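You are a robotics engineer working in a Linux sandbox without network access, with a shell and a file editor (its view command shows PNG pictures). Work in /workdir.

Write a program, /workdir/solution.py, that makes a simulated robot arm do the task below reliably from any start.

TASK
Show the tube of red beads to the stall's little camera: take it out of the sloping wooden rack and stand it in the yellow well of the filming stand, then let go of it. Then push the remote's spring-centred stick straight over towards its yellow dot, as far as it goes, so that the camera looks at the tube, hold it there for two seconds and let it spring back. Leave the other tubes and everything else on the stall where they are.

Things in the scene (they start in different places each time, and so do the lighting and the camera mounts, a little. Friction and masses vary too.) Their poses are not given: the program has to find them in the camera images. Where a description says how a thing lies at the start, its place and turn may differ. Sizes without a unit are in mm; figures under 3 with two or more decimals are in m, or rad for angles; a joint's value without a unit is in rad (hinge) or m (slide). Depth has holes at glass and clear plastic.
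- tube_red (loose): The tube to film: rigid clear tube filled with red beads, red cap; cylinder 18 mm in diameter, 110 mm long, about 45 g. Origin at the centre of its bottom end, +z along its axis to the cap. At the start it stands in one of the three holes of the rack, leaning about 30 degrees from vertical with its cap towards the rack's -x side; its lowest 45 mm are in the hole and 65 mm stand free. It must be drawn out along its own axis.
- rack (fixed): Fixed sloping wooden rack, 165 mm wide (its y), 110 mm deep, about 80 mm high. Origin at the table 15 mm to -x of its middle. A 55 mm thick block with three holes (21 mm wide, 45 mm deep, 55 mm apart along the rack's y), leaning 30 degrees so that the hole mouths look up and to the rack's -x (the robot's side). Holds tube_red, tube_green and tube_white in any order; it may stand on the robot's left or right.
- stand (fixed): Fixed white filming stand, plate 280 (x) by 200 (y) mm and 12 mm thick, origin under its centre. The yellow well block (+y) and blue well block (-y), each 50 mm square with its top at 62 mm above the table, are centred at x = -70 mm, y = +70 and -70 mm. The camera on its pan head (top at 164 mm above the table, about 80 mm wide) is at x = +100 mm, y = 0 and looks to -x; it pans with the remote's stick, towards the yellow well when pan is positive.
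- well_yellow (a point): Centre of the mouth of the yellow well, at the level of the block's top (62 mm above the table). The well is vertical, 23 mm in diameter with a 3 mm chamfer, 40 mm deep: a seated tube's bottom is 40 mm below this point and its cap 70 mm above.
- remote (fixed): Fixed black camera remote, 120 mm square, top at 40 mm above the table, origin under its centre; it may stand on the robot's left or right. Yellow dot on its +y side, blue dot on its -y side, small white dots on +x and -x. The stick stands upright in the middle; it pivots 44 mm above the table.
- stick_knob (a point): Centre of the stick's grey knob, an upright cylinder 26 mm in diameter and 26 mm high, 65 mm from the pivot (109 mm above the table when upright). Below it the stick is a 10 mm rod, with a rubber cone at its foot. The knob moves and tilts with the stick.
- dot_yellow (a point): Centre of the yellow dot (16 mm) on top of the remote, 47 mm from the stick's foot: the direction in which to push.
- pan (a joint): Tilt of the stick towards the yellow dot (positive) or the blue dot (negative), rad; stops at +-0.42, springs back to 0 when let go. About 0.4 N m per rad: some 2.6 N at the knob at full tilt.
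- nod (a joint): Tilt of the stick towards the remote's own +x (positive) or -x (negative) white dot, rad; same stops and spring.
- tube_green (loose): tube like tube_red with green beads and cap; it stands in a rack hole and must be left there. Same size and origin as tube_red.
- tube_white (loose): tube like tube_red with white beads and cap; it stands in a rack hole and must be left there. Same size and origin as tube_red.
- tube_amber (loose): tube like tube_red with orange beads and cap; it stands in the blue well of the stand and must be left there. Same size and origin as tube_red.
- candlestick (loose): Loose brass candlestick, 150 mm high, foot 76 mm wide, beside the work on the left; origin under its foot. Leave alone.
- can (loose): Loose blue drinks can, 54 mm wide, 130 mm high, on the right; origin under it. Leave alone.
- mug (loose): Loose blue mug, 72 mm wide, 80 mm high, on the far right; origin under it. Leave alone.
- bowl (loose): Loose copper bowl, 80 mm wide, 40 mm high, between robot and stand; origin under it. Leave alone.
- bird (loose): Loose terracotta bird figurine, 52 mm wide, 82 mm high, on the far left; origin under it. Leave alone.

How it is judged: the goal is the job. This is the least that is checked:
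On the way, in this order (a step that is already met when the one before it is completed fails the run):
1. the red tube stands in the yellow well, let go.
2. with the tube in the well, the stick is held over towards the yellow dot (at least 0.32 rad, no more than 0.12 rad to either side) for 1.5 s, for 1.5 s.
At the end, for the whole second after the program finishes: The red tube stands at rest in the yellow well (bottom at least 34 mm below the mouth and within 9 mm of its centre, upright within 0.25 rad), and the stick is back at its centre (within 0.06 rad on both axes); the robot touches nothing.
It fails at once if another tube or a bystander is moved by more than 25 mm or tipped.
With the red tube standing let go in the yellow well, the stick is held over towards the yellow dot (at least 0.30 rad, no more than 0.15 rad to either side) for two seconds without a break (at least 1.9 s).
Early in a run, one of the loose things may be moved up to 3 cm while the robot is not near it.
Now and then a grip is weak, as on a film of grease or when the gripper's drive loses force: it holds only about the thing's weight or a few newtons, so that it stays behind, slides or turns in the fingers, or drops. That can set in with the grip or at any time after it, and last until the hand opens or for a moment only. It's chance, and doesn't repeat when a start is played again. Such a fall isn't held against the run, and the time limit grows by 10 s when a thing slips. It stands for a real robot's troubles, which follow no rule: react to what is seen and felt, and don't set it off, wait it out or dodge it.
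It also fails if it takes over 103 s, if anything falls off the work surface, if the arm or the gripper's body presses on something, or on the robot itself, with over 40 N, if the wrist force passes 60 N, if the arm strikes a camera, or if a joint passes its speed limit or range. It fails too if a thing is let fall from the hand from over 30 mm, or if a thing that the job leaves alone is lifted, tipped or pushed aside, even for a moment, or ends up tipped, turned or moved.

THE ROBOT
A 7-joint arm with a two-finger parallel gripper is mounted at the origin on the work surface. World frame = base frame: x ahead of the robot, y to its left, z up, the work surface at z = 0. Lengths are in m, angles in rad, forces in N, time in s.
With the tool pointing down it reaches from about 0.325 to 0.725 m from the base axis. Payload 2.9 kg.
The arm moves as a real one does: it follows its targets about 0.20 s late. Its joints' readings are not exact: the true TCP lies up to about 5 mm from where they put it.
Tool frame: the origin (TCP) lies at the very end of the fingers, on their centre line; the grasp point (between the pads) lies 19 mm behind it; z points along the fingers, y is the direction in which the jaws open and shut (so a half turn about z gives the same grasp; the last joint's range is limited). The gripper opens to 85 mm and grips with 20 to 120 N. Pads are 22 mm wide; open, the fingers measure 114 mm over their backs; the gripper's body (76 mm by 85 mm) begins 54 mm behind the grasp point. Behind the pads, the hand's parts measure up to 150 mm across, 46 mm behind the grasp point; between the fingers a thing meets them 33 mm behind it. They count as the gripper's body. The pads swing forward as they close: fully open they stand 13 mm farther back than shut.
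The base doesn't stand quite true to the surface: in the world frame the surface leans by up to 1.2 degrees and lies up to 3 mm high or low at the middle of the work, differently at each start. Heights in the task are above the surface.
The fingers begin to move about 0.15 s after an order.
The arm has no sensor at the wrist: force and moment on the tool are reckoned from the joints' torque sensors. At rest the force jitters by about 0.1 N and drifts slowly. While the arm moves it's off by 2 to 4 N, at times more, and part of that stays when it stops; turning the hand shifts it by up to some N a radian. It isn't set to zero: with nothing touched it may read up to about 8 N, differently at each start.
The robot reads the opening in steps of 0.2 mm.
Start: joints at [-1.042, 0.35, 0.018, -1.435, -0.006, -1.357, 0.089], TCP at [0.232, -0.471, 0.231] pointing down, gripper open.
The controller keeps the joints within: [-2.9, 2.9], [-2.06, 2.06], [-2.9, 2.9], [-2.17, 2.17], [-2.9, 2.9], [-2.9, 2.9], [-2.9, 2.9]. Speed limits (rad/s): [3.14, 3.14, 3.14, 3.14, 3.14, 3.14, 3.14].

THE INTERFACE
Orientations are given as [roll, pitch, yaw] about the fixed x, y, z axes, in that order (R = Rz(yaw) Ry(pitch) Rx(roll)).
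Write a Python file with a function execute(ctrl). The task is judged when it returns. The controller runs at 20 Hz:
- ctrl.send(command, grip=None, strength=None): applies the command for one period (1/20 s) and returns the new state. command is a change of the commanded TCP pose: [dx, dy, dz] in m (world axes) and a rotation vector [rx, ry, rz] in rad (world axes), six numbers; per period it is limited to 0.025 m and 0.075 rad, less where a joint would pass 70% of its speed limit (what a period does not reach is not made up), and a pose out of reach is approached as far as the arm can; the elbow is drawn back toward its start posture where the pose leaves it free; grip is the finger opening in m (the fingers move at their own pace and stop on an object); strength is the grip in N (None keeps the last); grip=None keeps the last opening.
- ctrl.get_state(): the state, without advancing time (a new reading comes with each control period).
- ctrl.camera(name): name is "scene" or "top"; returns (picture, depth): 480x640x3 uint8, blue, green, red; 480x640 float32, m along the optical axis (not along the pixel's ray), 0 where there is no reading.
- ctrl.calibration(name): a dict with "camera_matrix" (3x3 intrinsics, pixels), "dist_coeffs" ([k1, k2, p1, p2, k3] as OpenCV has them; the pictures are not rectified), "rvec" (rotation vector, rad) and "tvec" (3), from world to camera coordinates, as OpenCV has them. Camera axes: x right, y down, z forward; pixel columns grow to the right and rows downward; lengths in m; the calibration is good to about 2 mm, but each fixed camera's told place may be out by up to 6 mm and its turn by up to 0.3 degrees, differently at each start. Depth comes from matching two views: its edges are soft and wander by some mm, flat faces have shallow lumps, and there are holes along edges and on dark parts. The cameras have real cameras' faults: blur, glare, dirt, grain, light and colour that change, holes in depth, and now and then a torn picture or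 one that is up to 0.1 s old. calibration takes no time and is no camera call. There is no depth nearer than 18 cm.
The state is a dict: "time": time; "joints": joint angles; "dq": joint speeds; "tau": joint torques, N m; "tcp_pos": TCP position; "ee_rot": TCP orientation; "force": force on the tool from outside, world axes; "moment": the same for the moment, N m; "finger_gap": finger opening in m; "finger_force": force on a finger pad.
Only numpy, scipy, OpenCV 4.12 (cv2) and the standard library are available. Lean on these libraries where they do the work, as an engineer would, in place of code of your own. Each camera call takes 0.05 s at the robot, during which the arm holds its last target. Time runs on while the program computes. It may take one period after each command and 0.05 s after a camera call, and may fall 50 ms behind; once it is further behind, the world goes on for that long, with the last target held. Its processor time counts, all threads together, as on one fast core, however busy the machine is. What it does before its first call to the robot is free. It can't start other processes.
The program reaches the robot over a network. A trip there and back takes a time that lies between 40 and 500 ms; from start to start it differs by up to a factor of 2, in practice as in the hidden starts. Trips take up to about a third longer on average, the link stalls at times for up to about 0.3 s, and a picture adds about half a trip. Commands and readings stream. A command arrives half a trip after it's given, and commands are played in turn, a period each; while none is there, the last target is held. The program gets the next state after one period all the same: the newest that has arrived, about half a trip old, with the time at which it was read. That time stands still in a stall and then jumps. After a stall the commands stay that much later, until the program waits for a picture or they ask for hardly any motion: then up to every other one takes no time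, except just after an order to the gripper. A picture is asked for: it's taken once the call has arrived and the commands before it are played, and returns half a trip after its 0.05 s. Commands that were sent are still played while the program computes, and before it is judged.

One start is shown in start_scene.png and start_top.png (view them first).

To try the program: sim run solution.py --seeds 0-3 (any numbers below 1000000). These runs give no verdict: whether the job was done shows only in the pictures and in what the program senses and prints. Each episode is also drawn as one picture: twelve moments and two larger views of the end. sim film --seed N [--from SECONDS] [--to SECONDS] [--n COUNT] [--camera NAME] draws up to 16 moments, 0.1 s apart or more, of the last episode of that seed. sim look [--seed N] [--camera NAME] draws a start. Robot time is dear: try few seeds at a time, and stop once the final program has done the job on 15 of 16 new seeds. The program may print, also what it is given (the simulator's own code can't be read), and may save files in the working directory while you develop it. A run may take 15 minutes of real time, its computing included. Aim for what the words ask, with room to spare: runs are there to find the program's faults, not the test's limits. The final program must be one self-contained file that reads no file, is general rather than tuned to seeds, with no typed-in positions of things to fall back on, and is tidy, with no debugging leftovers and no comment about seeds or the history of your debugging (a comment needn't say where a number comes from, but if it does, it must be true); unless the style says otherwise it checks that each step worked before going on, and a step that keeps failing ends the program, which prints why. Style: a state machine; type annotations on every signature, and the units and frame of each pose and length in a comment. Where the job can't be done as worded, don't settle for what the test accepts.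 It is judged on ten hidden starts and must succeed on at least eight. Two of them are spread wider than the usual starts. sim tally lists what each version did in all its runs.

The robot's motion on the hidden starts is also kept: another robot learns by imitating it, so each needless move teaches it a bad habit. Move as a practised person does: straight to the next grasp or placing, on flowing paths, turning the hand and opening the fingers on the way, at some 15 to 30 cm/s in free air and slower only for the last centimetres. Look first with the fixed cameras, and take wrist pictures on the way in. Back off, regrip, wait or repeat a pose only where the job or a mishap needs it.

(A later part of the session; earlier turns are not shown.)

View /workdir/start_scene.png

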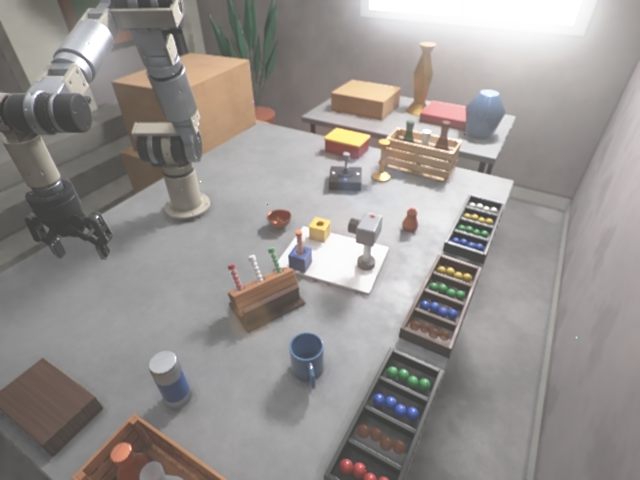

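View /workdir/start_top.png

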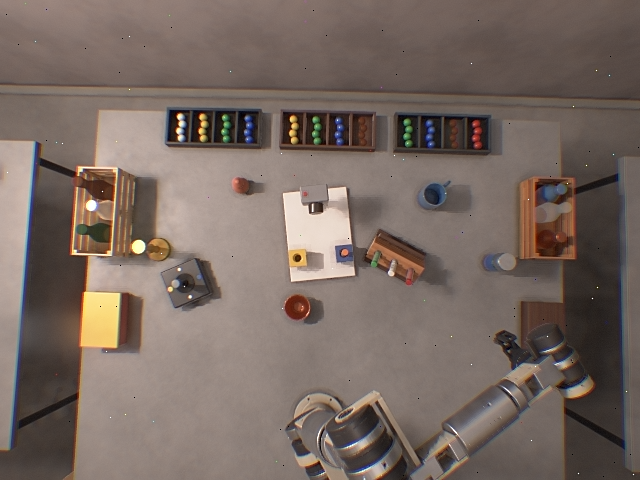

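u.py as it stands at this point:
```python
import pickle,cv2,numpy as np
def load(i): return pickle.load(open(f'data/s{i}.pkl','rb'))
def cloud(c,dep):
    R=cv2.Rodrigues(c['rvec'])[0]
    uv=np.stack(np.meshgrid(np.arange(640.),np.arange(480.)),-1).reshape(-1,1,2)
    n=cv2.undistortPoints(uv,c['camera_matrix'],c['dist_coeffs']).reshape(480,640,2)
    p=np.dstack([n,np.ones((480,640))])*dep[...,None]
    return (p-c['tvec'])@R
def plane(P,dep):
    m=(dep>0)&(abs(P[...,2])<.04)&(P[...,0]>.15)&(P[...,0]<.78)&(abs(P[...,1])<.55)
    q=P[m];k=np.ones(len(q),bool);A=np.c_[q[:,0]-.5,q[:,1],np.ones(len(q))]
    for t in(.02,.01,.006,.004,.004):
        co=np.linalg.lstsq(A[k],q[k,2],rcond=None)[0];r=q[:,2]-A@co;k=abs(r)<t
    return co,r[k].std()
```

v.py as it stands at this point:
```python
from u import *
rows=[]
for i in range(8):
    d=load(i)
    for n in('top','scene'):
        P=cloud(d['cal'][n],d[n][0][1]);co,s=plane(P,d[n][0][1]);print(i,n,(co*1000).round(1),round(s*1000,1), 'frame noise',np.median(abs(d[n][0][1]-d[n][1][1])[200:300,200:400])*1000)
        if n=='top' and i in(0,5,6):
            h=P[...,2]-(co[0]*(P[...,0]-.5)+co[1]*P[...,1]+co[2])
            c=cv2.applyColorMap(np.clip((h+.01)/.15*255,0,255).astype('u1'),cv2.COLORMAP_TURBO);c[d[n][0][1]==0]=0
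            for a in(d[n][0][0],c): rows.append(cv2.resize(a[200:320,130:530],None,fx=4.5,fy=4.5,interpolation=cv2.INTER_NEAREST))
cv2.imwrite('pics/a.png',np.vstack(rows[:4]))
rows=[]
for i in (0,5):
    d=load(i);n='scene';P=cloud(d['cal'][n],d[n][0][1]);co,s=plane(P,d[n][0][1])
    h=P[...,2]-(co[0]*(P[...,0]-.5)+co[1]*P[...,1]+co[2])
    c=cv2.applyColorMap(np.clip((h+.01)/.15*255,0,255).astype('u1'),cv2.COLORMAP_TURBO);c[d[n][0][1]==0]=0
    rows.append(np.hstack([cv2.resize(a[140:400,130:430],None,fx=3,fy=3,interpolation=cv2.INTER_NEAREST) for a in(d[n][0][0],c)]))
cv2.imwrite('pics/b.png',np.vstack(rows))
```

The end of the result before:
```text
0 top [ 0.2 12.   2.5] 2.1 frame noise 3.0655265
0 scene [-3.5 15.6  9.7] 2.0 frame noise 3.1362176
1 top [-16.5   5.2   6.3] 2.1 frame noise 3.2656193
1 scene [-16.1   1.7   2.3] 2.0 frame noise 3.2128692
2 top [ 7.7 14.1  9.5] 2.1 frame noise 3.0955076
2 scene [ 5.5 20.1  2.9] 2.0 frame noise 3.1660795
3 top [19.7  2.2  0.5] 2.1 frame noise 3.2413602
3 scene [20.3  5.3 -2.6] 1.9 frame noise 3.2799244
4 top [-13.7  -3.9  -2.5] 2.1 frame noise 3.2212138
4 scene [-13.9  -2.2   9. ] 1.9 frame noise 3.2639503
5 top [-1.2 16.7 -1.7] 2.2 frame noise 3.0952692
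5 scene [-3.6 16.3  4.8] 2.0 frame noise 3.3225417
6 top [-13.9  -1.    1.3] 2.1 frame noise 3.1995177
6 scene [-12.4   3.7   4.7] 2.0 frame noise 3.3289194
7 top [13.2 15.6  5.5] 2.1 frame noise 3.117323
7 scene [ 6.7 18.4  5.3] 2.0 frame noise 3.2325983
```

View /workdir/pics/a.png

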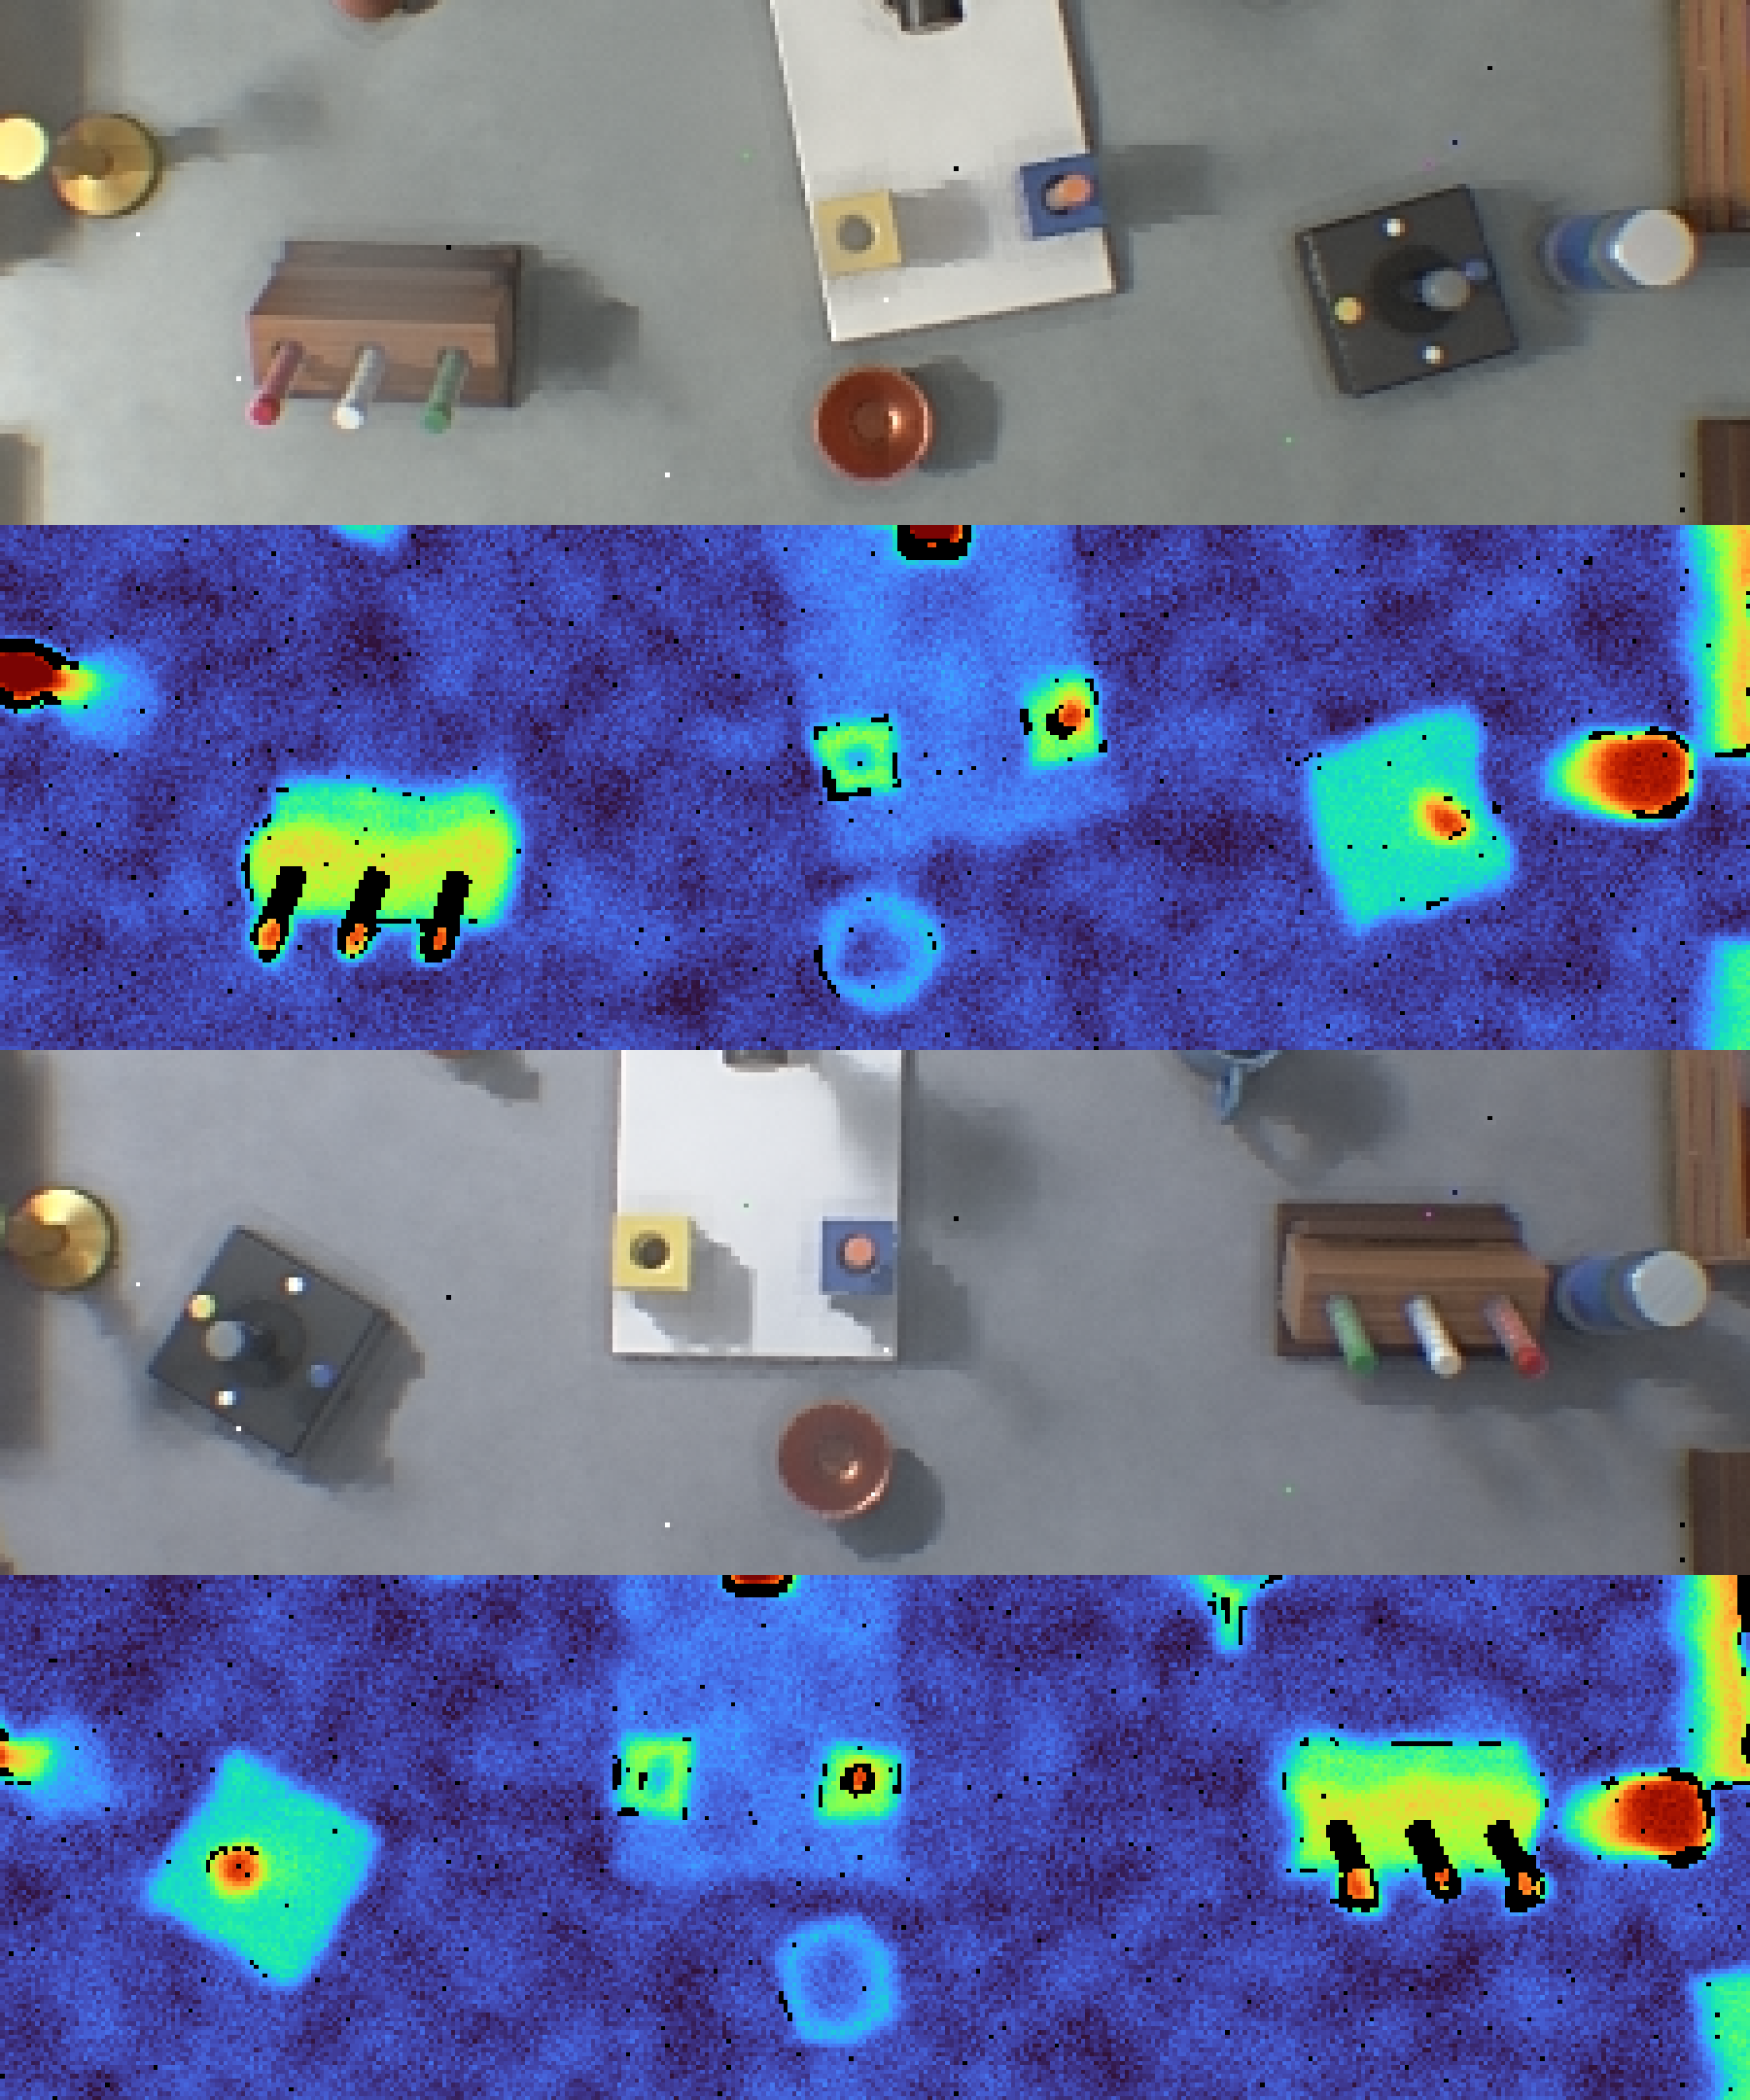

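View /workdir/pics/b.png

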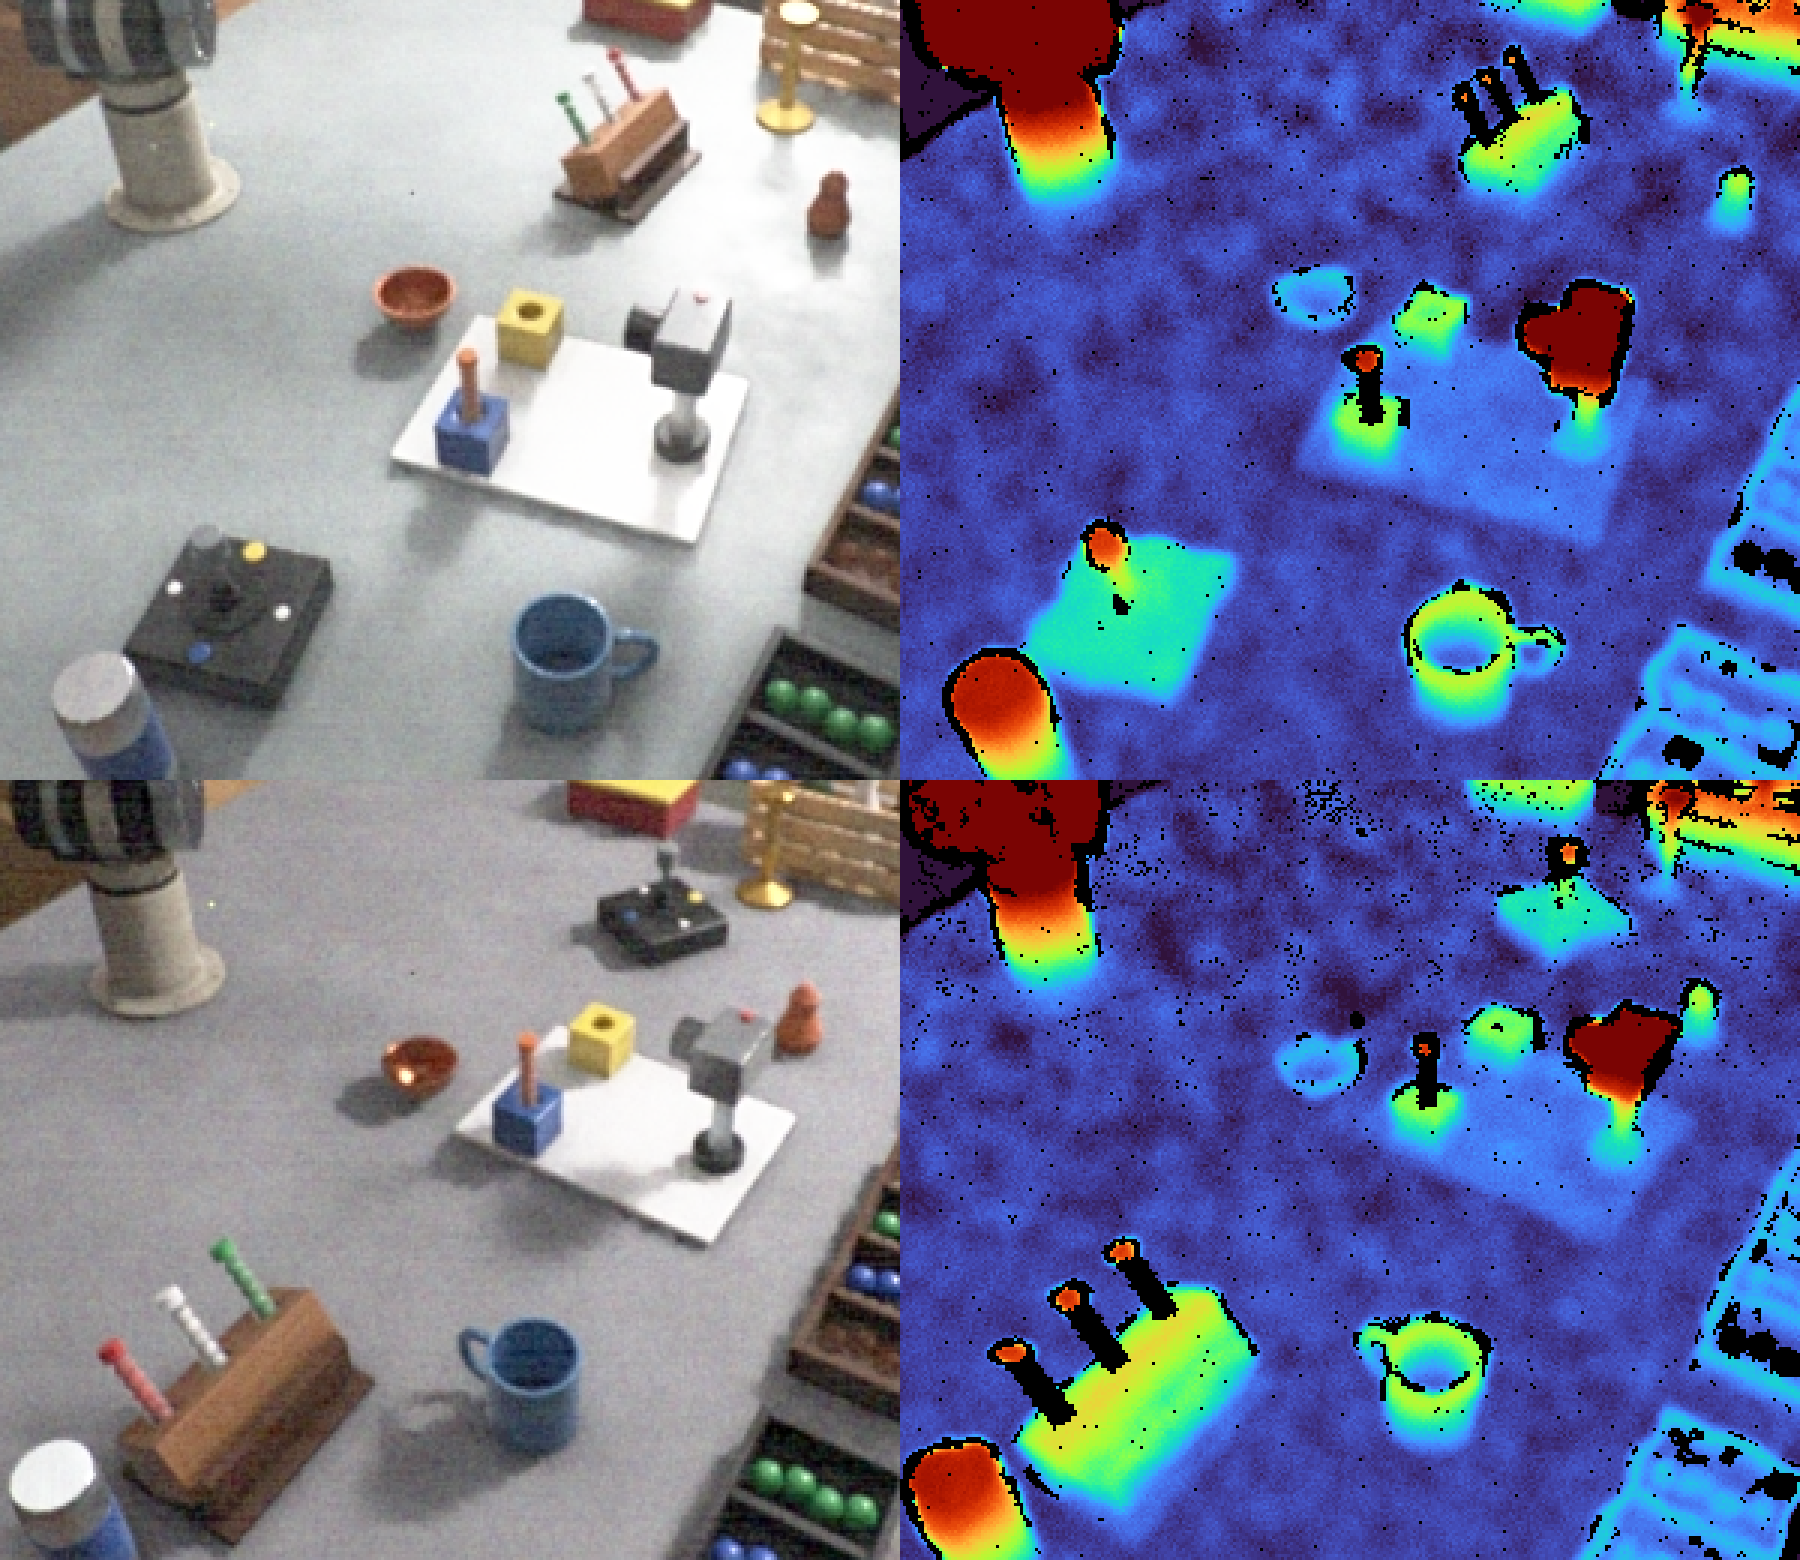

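```bash
cd /workdir; cat > cap2.py <<'E'
import numpy as np, pickle
from scipy.spatial.transform import Rotation as Ro
def execute(ctrl):
    s=ctrl.get_state(); P=[s['tcp_pos'].copy(),Ro.from_euler('xyz',s['ee_rot'])]; log=[]; shots=[]
    def go(p,R,g):
        p=np.array(p);dp=p-P[0];dr=(R*P[1].inv()).as_rotvec()
        n=int(max(np.linalg.norm(dp)/.2,np.linalg.norm(dr)/.7,.8)*20);t=np.linspace(0,1,n+1);u=t**3*(10-15*t+6*t*t)
        for d in list(np.diff(u))+[0]*12:
            st=ctrl.send(np.r_[dp*d,dr*d],g,40);P[0]=P[0]+dp*d;P[1]=Ro.from_rotvec(dr*d)*P[1];log.append((P[0],P[1].as_rotvec(),g,st))
        shots.append({'scene':ctrl.camera('scene'),'top':ctrl.camera('top'),'st':ctrl.get_state()})
        st=shots[-1]['st'];print(round(st['time'],2),((st['tcp_pos']-p)*1000).round(1),st['joints'].round(2),st['force'].round(1),st['finger_gap'])
    def R(yaw,tilt=0): return Ro.from_euler('z',yaw,degrees=True)*Ro.from_euler('y',tilt,degrees=True)*Ro.from_euler('x',180,degrees=True)
    go([.40,-.25,.17],R(-20),.04)
    go([.40,-.25,.17],R(48),.04)
    go([.40,-.25,.17],R(-42),.04)
    go([.40,-.25,.17],R(-42),0)
    go([.40,-.2,.17],R(0,-10),.04)
    go([.47,.03,.19],R(0,30),.018)
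    go([.47,.03,.19],R(20,15),.018)
    go([.38,.3,.17],R(0),.04)
    go([.38,.3,.17],R(0,-15),.04)
    go([.38,.3,.17],R(20),0)
    pickle.dump({'log':log,'shots':shots,'cal':{n:ctrl.calibration(n) for n in('scene','top')}},open('data/hand.pkl','wb'))
E
sim run cap2.py --seeds 0
cat > v.py <<'E'
from u import *
d=pickle.load(open('data/hand.pkl','rb'));T=[]
for n in('scene','top'):
  for s in d['shots']:
    c=d['cal'][n];uv=cv2.projectPoints(s['st']['tcp_pos'][None]+[0,0,.05],c['rvec'],c['tvec'],c['camera_matrix'],c['dist_coeffs'])[0].ravel()
    T.append(cv2.resize(cv2.getRectSubPix(s[n][0],(120,120),tuple(uv.round()+.5)),None,fx=3.2,fy=3.2,interpolation=cv2.INTER_CUBIC))
cv2.imwrite('pics/a.png',np.vstack([np.hstack(T[i:i+5]) for i in range(0,20,5)]))
E
python3 v.py
```

View /workdir/pics/a.png

```text
seed 0: ran (28.19 s)
  peaks (forces smoothed over 0.04 s; joint_speed as a share of its limit): {'wrist_N': 2.43, 'joint_speed': 0.42}
  printed:
    2.66 [-4.2 -4.5  2.9] [-0.59  0.24  0.14 -1.73 -0.04 -1.16 -0.08] [-3.7  2.6 -5.7] 0.039976000000000005
    5.8 [-4.5 -4.4  3.8] [-0.58  0.24  0.12 -1.73 -0.03 -1.16 -1.28] [-9.  -7.8 -4.9] 0.039976000000000005
    9.45 [-3.8 -4.7  3. ] [-0.39  0.29 -0.11 -1.68  0.02 -1.16  0.24] [-1.5  2.5 -3.3] 0.039976000000000005
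    11.69 [-4.2 -4.4  2.9] [-0.41  0.28 -0.08 -1.69  0.02 -1.16  0.25] [-1.5  2.2 -3.1] 0.0
    14.15 [-4.6 -4.3  3.3] [-0.4   0.11 -0.03 -1.9   0.09 -0.96 -0.47] [-6.4 -1.8 -4.9] 0.039976000000000005
    16.82 [-4.1 -4.5  2.9] [-0.    0.6   0.2  -1.26 -0.02 -1.81  0.19] [-6.   0.6 -1.4] 0.017936
    19.07 [-5.1 -4.8  2.8] [ 0.08  0.4   0.14 -1.5  -0.09 -1.5  -0.11] [-7.7 -3.5 -2.7] 0.017936
    21.88 [-4.2 -4.9  2.7] [ 0.68  0.27  0.11 -1.7  -0.04 -1.17  0.8 ] [-6.7  0.5 -3.7] 0.039976000000000005
    24.4 [-4.6 -5.4  2.5] [ 0.9   0.17 -0.   -1.9  -0.27 -0.93  1.04] [-6.2 -1.9 -5.8] 0.039976000000000005
    26.75 [-4.1 -4.5  2.9] [ 0.74  0.28  0.03 -1.69 -0.02 -1.17  0.43] [-8.8 -4.  -2.9] 0.0
seed 0 drawn, picture: /workdir/pics/film_9_0.png
1 run
```

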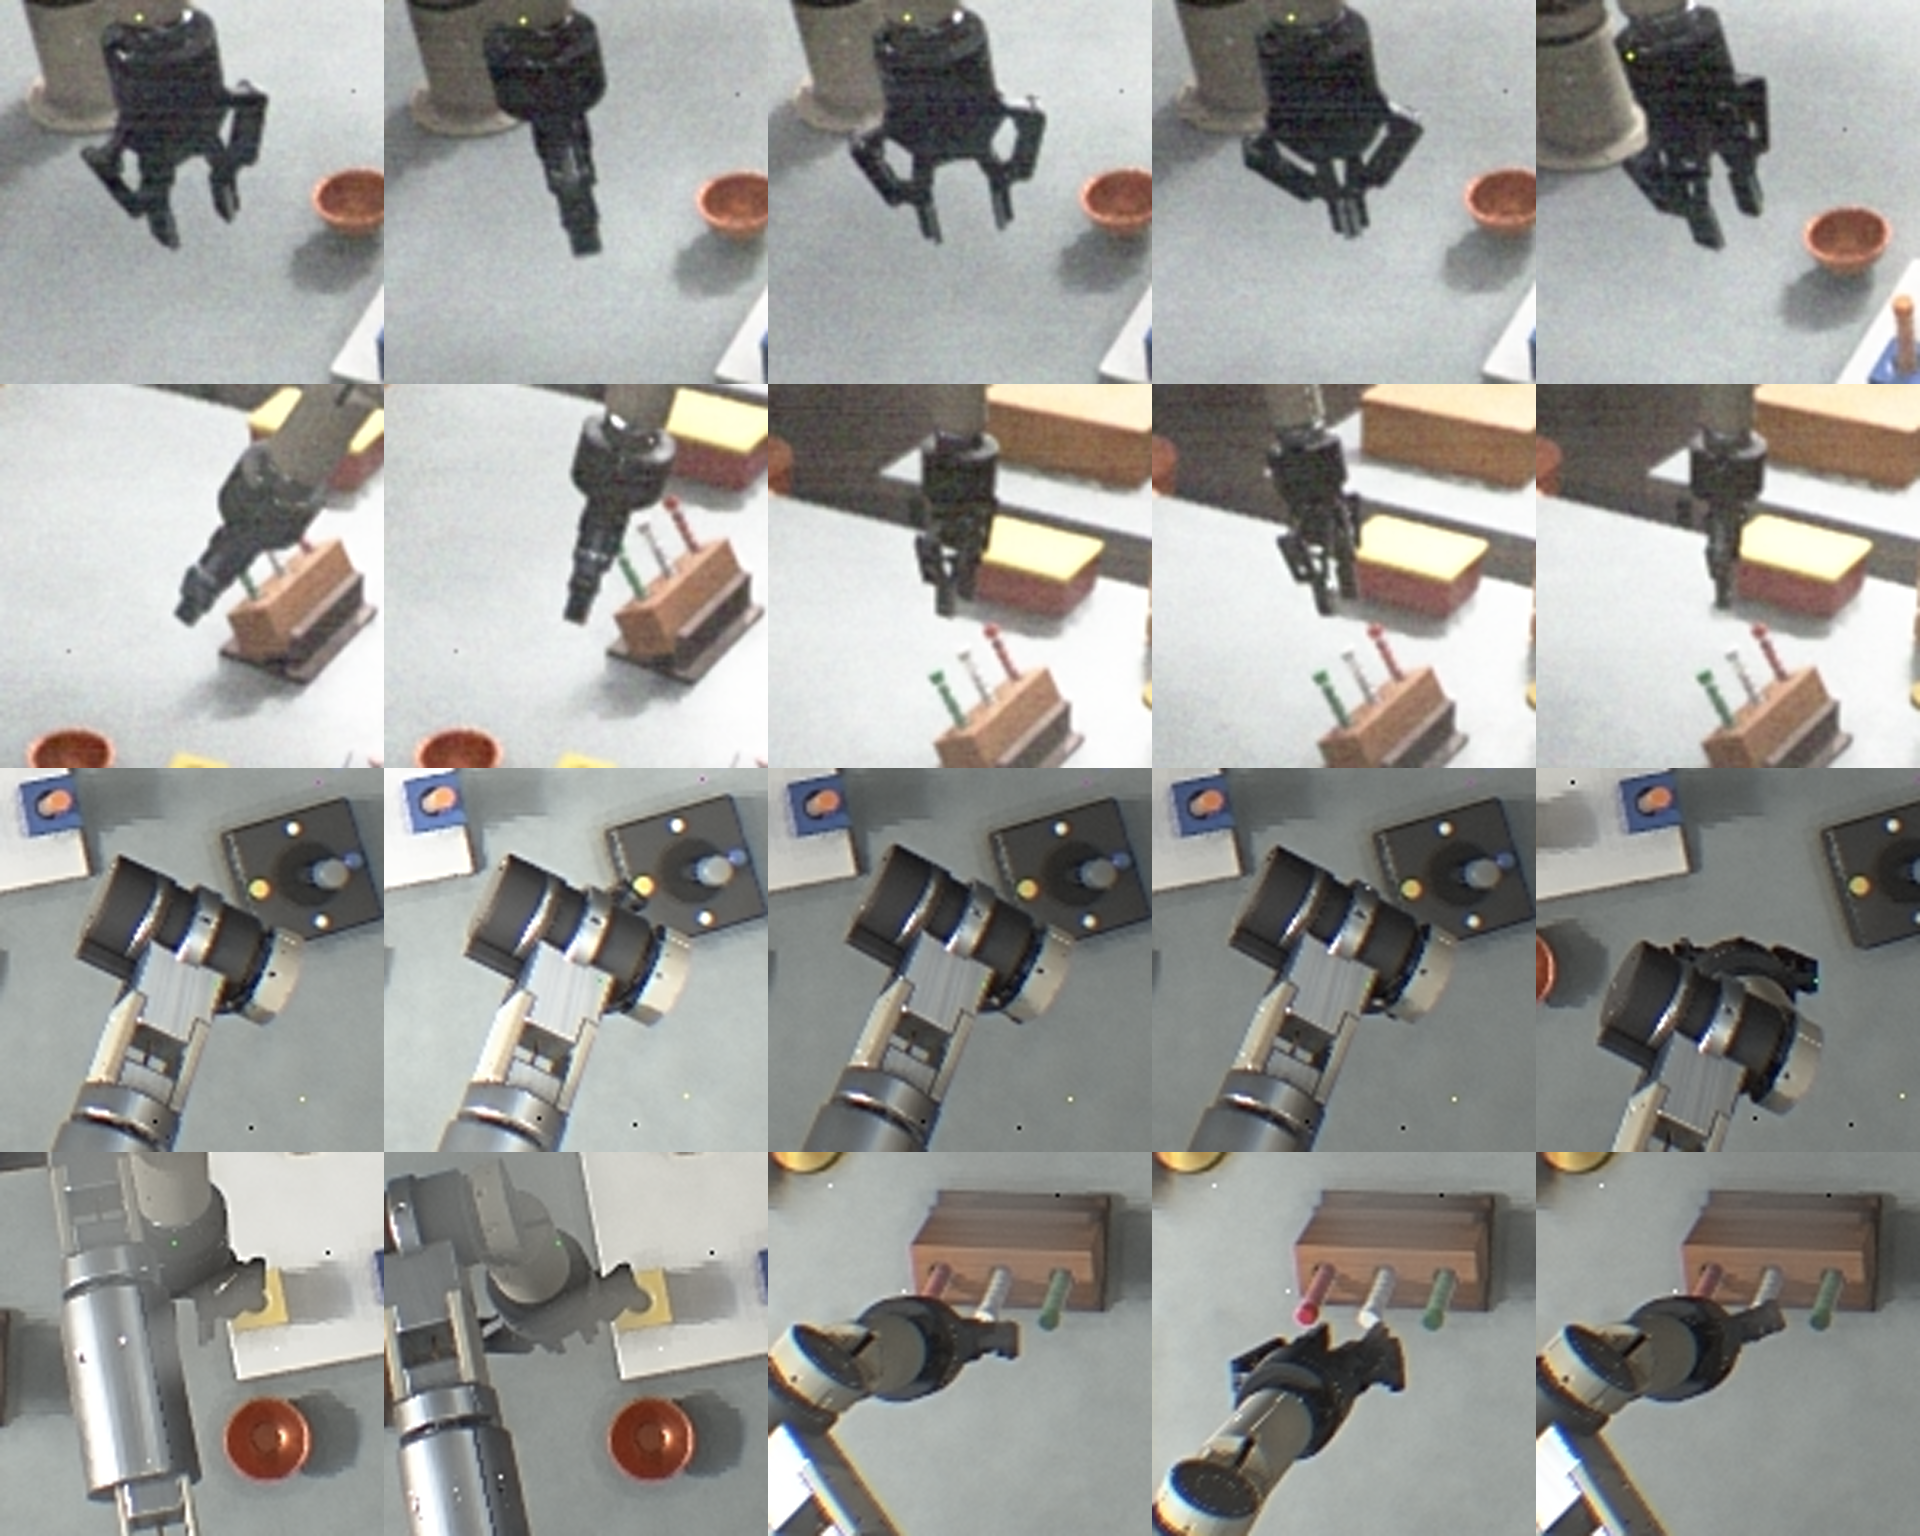

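```bash
cd /workdir; cat > k.py <<'E'
from u import *
from scipy.spatial.transform import Rotation as Ro
from scipy.optimize import least_squares
import itertools
np.set_printoptions(suppress=True,linewidth=160)
d=pickle.load(open('data/hand.pkl','rb'));L=d['log']
Q=np.array([l[3]['joints'] for l in L])[::5];P=np.array([l[3]['tcp_pos'] for l in L])[::5];R=Ro.from_euler('xyz',[l[3]['ee_rot'] for l in L][::5])
def chain(sg):
    r=Ro.identity(len(Q));o=[r]
    for i in range(7):
        r=r*Ro.from_rotvec(np.outer(Q[:,i]*sg[i],[0,0,1] if i%2==0 else [0,1,0]));o.append(r)
    return o
def err(sg):
    e=chain(sg)[-1].inv()*R;return (e*e.mean().inv()).magnitude().mean()
sg=min(itertools.product((1,-1),repeat=7),key=err);o=chain(sg);print(sg,err(sg),(o[-1].inv()*R).mean().as_rotvec())
A=np.stack([o[i].as_matrix()[:,:,j] for i,j in((0,2),(2,2),(4,2),(6,2),(3,0),(4,0),(1,1),(3,1),(5,1))],-1).reshape(-1,9)
c=np.linalg.lstsq(A,P.ravel(),rcond=None)[0];print(c.round(4),(A@c-P.ravel()).std())
for l in L[:48:2]+L[185:235:2]: s=l[3];print(round(s['time'],3),(l[0]*1000).round(1),(s['tcp_pos']*1000).round(1),s['force'].round(1),s['moment'].round(2),round(s['finger_gap'],4),round(s['finger_force'],1))
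# chromatic aberration
for i in range(8):
  D=load(i)
  for n in('top','scene'):
    im=np.mean([cv2.medianBlur(f[0],3) for f in D[n]],0).astype('f4');im=cv2.GaussianBlur(im,(0,0),2);g=im[...,1]
    gx=cv2.Sobel(g,-1,1,0)/8;gy=cv2.Sobel(g,-1,0,1)/8;u,v=np.meshgrid(np.arange(640)-320,np.arange(480)-240);a=gx*u+gy*v
    hp=lambda x:(x-cv2.GaussianBlur(x,(0,0),4))[10:-10,10:-10]
    a=hp(a);print(i,n,[round(float((a*hp(im[...,k]-g)).sum()/(a*a).sum())*1000,2) for k in(0,2)],end=' ')
  print()
E
python3 k.py
cat > v.py <<'E'
from u import *
T=[]
for i,n,c in((1,'scene',(288,312)),(3,'scene',(220,340)),(5,'scene',(208,343)),(7,'scene',(240,280)),(2,'scene',(388,188)),(6,'scene',(355,180)),(7,'top',(402,285)),(6,'top',(185,268))):
    im=np.mean([f[0] for f in load(i)[n]],0).astype('u1');T.append(cv2.resize(cv2.getRectSubPix(im,(100,100),(c[0]+.5,c[1]+.5)),None,fx=4.8,fy=4.8,interpolation=cv2.INTER_CUBIC))
cv2.imwrite('pics/a.png',np.vstack([np.hstack(T[:4]),np.hstack(T[4:])]))
E
python3 v.py
```

View /workdir/pics/a.png

```text
(1, 1, 1, -1, 1, -1, 1) 3.149477030670957e-16 [ 0.         -0.          3.14156751]
[ 0.2278  0.4239  0.3853  0.3128 -0.      0.      0.0656 -0.057  -0.0527] 2.724301389596962e-16
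0.0 [ 236.2 -466.3  228.3] [ 236.1 -466.4  228.3] [ 2.1  2.1 -3.4] [ 0.31 -0.19  0.07] 0.0854 0.0
0.017 [ 238.  -463.9  227.7] [ 236.1 -466.4  228.3] [ 2.2  2.1 -3.4] [ 0.31 -0.18  0.08] 0.0854 0.0
0.142 [ 243.9 -456.2  225.6] [ 236.1 -466.4  228.4] [ 2.2  2.  -3.4] [ 0.3  -0.21  0.06] 0.0854 0.0
0.233 [ 254.7 -441.8  221.7] [ 236.1 -466.4  228.4] [ 1.9  1.8 -3.4] [ 0.28 -0.16  0.07] 0.0854 0.0
0.325 [ 270.5 -421.   216.1] [ 236.  -466.5  228.6] [ 1.7  1.5 -3.3] [ 0.2  -0.15  0.05] 0.0809 0.0
0.408 [ 290.3 -394.9  209.1] [ 236.2 -466.4  229.5] [ 2.   1.6 -2.9] [ 0.22 -0.19  0.05] 0.0698 0.0
0.508 [ 312.4 -365.7  201.2] [ 235.8 -464.4  229.2] [ 1.5  1.  -3.7] [ 0.15 -0.09  0.03] 0.0553 0.0
0.633 [ 335.  -335.8  193.1] [ 239.9 -453.6  226. ] [-0.1  0.2 -3.7] [0.1  0.   0.04] 0.0401 0.0
0.717 [ 356.1 -307.9  185.6] [ 254.4 -438.3  222.1] [ 0.2  2.2 -5. ] [0.37 0.17 0.13] 0.04 0.0
0.842 [ 374.1 -284.2  179.2] [ 279.8 -408.8  214.5] [-0.4  2.3 -3. ] [0.38 0.2  0.12] 0.04 0.0
0.942 [ 387.5 -266.5  174.5] [ 300.3 -382.3  207.4] [-0.8  1.  -3.8] [0.13 0.28 0.07] 0.04 0.0
1.008 [ 395.8 -255.6  171.5] [ 315.  -363.3  202.3] [-1.   2.3 -4.4] [0.3  0.34 0.12] 0.04 0.0
1.092 [ 399.4 -250.8  170.2] [ 333.9 -338.9  196. ] [-2.6  1.3 -4.1] [0.12 0.58 0.12] 0.04 0.0
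1.233 [ 400. -250.  170.] [ 363.  -300.2  186.4] [-2.5  1.1 -4.6] [0.03 0.57 0.12] 0.04 0.0
1.342 [ 400. -250.  170.] [ 378.5 -278.5  180.7] [-3.9  1.3 -3.3] [0.06 0.79 0.18] 0.04 0.0
1.417 [ 400. -250.  170.] [ 386.2 -267.7  178.4] [-4.   3.  -4.8] [0.28 0.88 0.24] 0.04 0.0
1.508 [ 400. -250.  170.] [ 392.  -259.9  177.1] [-3.7  2.2 -4.4] [0.17 0.79 0.21] 0.04 0.0
1.625 [ 400. -250.  170.] [ 396.1 -254.8  176.3] [-3.6  2.4 -4.1] [0.2  0.79 0.22] 0.04 0.0
1.708 [ 400. -250.  170.] [ 396.2 -254.3  175.1] [-4.1  1.8 -4.3] [0.16 0.83 0.21] 0.04 0.0
1.808 [ 400. -250.  170.] [ 395.4 -254.6  173.8] [-3.5  1.9 -4.6] [0.16 0.72 0.18] 0.04 0.0
2.8 [ 400. -250.  170.] [ 395.9 -254.5  172.9] [-3.7  2.5 -5.8] [0.23 0.8  0.21] 0.04 0.0
2.867 [ 400. -250.  170.] [ 395.9 -254.5  172.9] [-3.8  2.5 -5.7] [0.23 0.81 0.22] 0.04 0.0
2.983 [ 400. -250.  170.] [ 395.9 -254.5  172.9] [-3.7  2.6 -5.7] [0.22 0.79 0.23] 0.04 0.0
3.092 [ 400. -250.  170.] [ 395.9 -254.5  172.9] [-3.6  2.6 -5.8] [0.22 0.76 0.21] 0.04 0.0
12.6 [ 400.  -201.2  170. ] [ 394.6 -236.5  173.3] [-2.9  2.  -4.1] [0.26 0.72 0.19] 0.04 0.0
12.692 [ 400.  -200.1  170. ] [ 394.6 -229.   173.4] [-4.5  1.5 -4.8] [0.1  1.01 0.23] 0.04 0.0
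12.8 [ 400. -200.  170.] [ 394.6 -220.5  173.5] [-4.   1.9 -5.3] [0.11 0.94 0.22] 0.04 0.0
12.883 [ 400. -200.  170.] [ 394.6 -214.9  173.6] [-5.4  0.2 -4.6] [-0.16  1.18  0.22] 0.04 0.0
12.967 [ 400. -200.  170.] [ 394.5 -210.8  173.6] [-5.6 -1.4 -4.5] [-0.43  1.21  0.17] 0.04 0.0
13.092 [ 400. -200.  170.] [ 394.4 -207.7  173.6] [-5.5 -1.3 -4.6] [-0.42  1.19  0.19] 0.04 0.0
13.2 [ 400. -200.  170.] [ 395.  -206.2  173.4] [-5.8 -1.6 -4.5] [-0.44  1.25  0.2 ] 0.04 0.0
13.283 [ 400. -200.  170.] [ 395.7 -205.   173.2] [-5.9 -1.9 -5.1] [-0.53  1.31  0.19] 0.04 0.0
14.183 [ 400.  -199.8  170. ] [ 395.4 -204.3  173.3] [-6.4 -1.9 -4.9] [-0.52  1.38  0.21] 0.04 0.0
14.333 [ 401.1 -196.3  170.3] [ 395.3 -204.3  172.9] [-6.6 -1.9 -5.1] [-0.53  1.41  0.21] 0.04 0.0
14.417 [ 404.5 -185.2  171.3] [ 395.3 -204.3  172.7] [-6.4 -2.  -4.8] [-0.54  1.38  0.2 ] 0.04 0.0
14.5 [ 410.7 -165.   173. ] [ 395.3 -204.3  172.6] [-6.5 -2.  -4.8] [-0.55  1.38  0.22] 0.04 0.0
14.617 [ 419.3 -136.7  175.5] [ 395.5 -203.7  172.2] [-6.6 -2.4 -5. ] [-0.6   1.41  0.2 ] 0.0353 0.0
14.733 [ 429.6 -102.9  178.4] [ 396.2 -201.4  172.7] [-7.  -1.7 -5.6] [-0.51  1.47  0.25] 0.0187 0.0
14.833 [440.4 -67.1 181.6] [ 395.6 -197.5  173.7] [-8.6 -4.4 -4.8] [-0.69  1.46  0.19] 0.0179 0.0
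14.892 [450.7 -33.3 184.5] [ 399.  -187.9  174.4] [-6.2 -2.1 -4.9] [-0.51  1.21  0.21] 0.0179 0.0
15.025 [459.3  -5.  187. ] [ 410.1 -156.3  176.9] [-7.4 -1.  -4.3] [-0.28  1.28  0.31] 0.0179 0.0
15.117 [465.5  15.2 188.7] [ 419.8 -128.6  179.2] [-8.5 -1.  -2.8] [-0.26  1.36  0.38] 0.0179 0.0
15.225 [468.9  26.3 189.7] [433.5 -91.9 182. ] [-7.1 -1.7 -2.1] [-0.36  1.04  0.35] 0.0179 0.0
15.325 [470.   29.8 190. ] [445.1 -54.8 184.5] [-6.8 -0.7 -2. ] [-0.24  0.9   0.34] 0.0179 0.0
15.433 [470.  30. 190.] [453.4 -23.8 186.6] [-6.9 -1.9 -2.6] [-0.43  0.77  0.41] 0.0179 0.0
15.508 [470.  30. 190.] [457.7 -10.2 188.1] [-7.5 -1.3 -1.9] [-0.28  0.85  0.42] 0.0179 0.0
15.633 [470.  30. 190.] [463.6   9.8 189.6] [-4.7 -0.4 -1.7] [-0.2   0.37  0.28] 0.0179 0.0
15.717 [470.  30. 190.] [465.6  17.4 190.2] [-3.9  0.5 -1.4] [-0.01  0.25  0.17] 0.0179 0.0
15.833 [470.  30. 190.] [466.2  22.4 191.4] [-5.6 -0.3 -1.6] [-0.14  0.43  0.28] 0.0179 0.0
0 top [4.35, -4.05] 0 scene [0.79, 0.23] 
1 top [4.21, -3.98] 1 scene [0.9, 0.4] 
2 top [3.86, -4.47] 2 scene [0.83, 0.28] 
3 top [4.48, -3.9] 3 scene [0.95, 0.22] 
4 top [4.25, -4.08] 4 scene [0.86, 0.3] 
5 top [4.46, -4.02] 5 scene [0.91, 0.3] 
6 top [4.17, -4.3] 6 scene [0.86, 0.21] 
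7 top [4.25, -4.12] 7 scene [0.82, 0.36]
```

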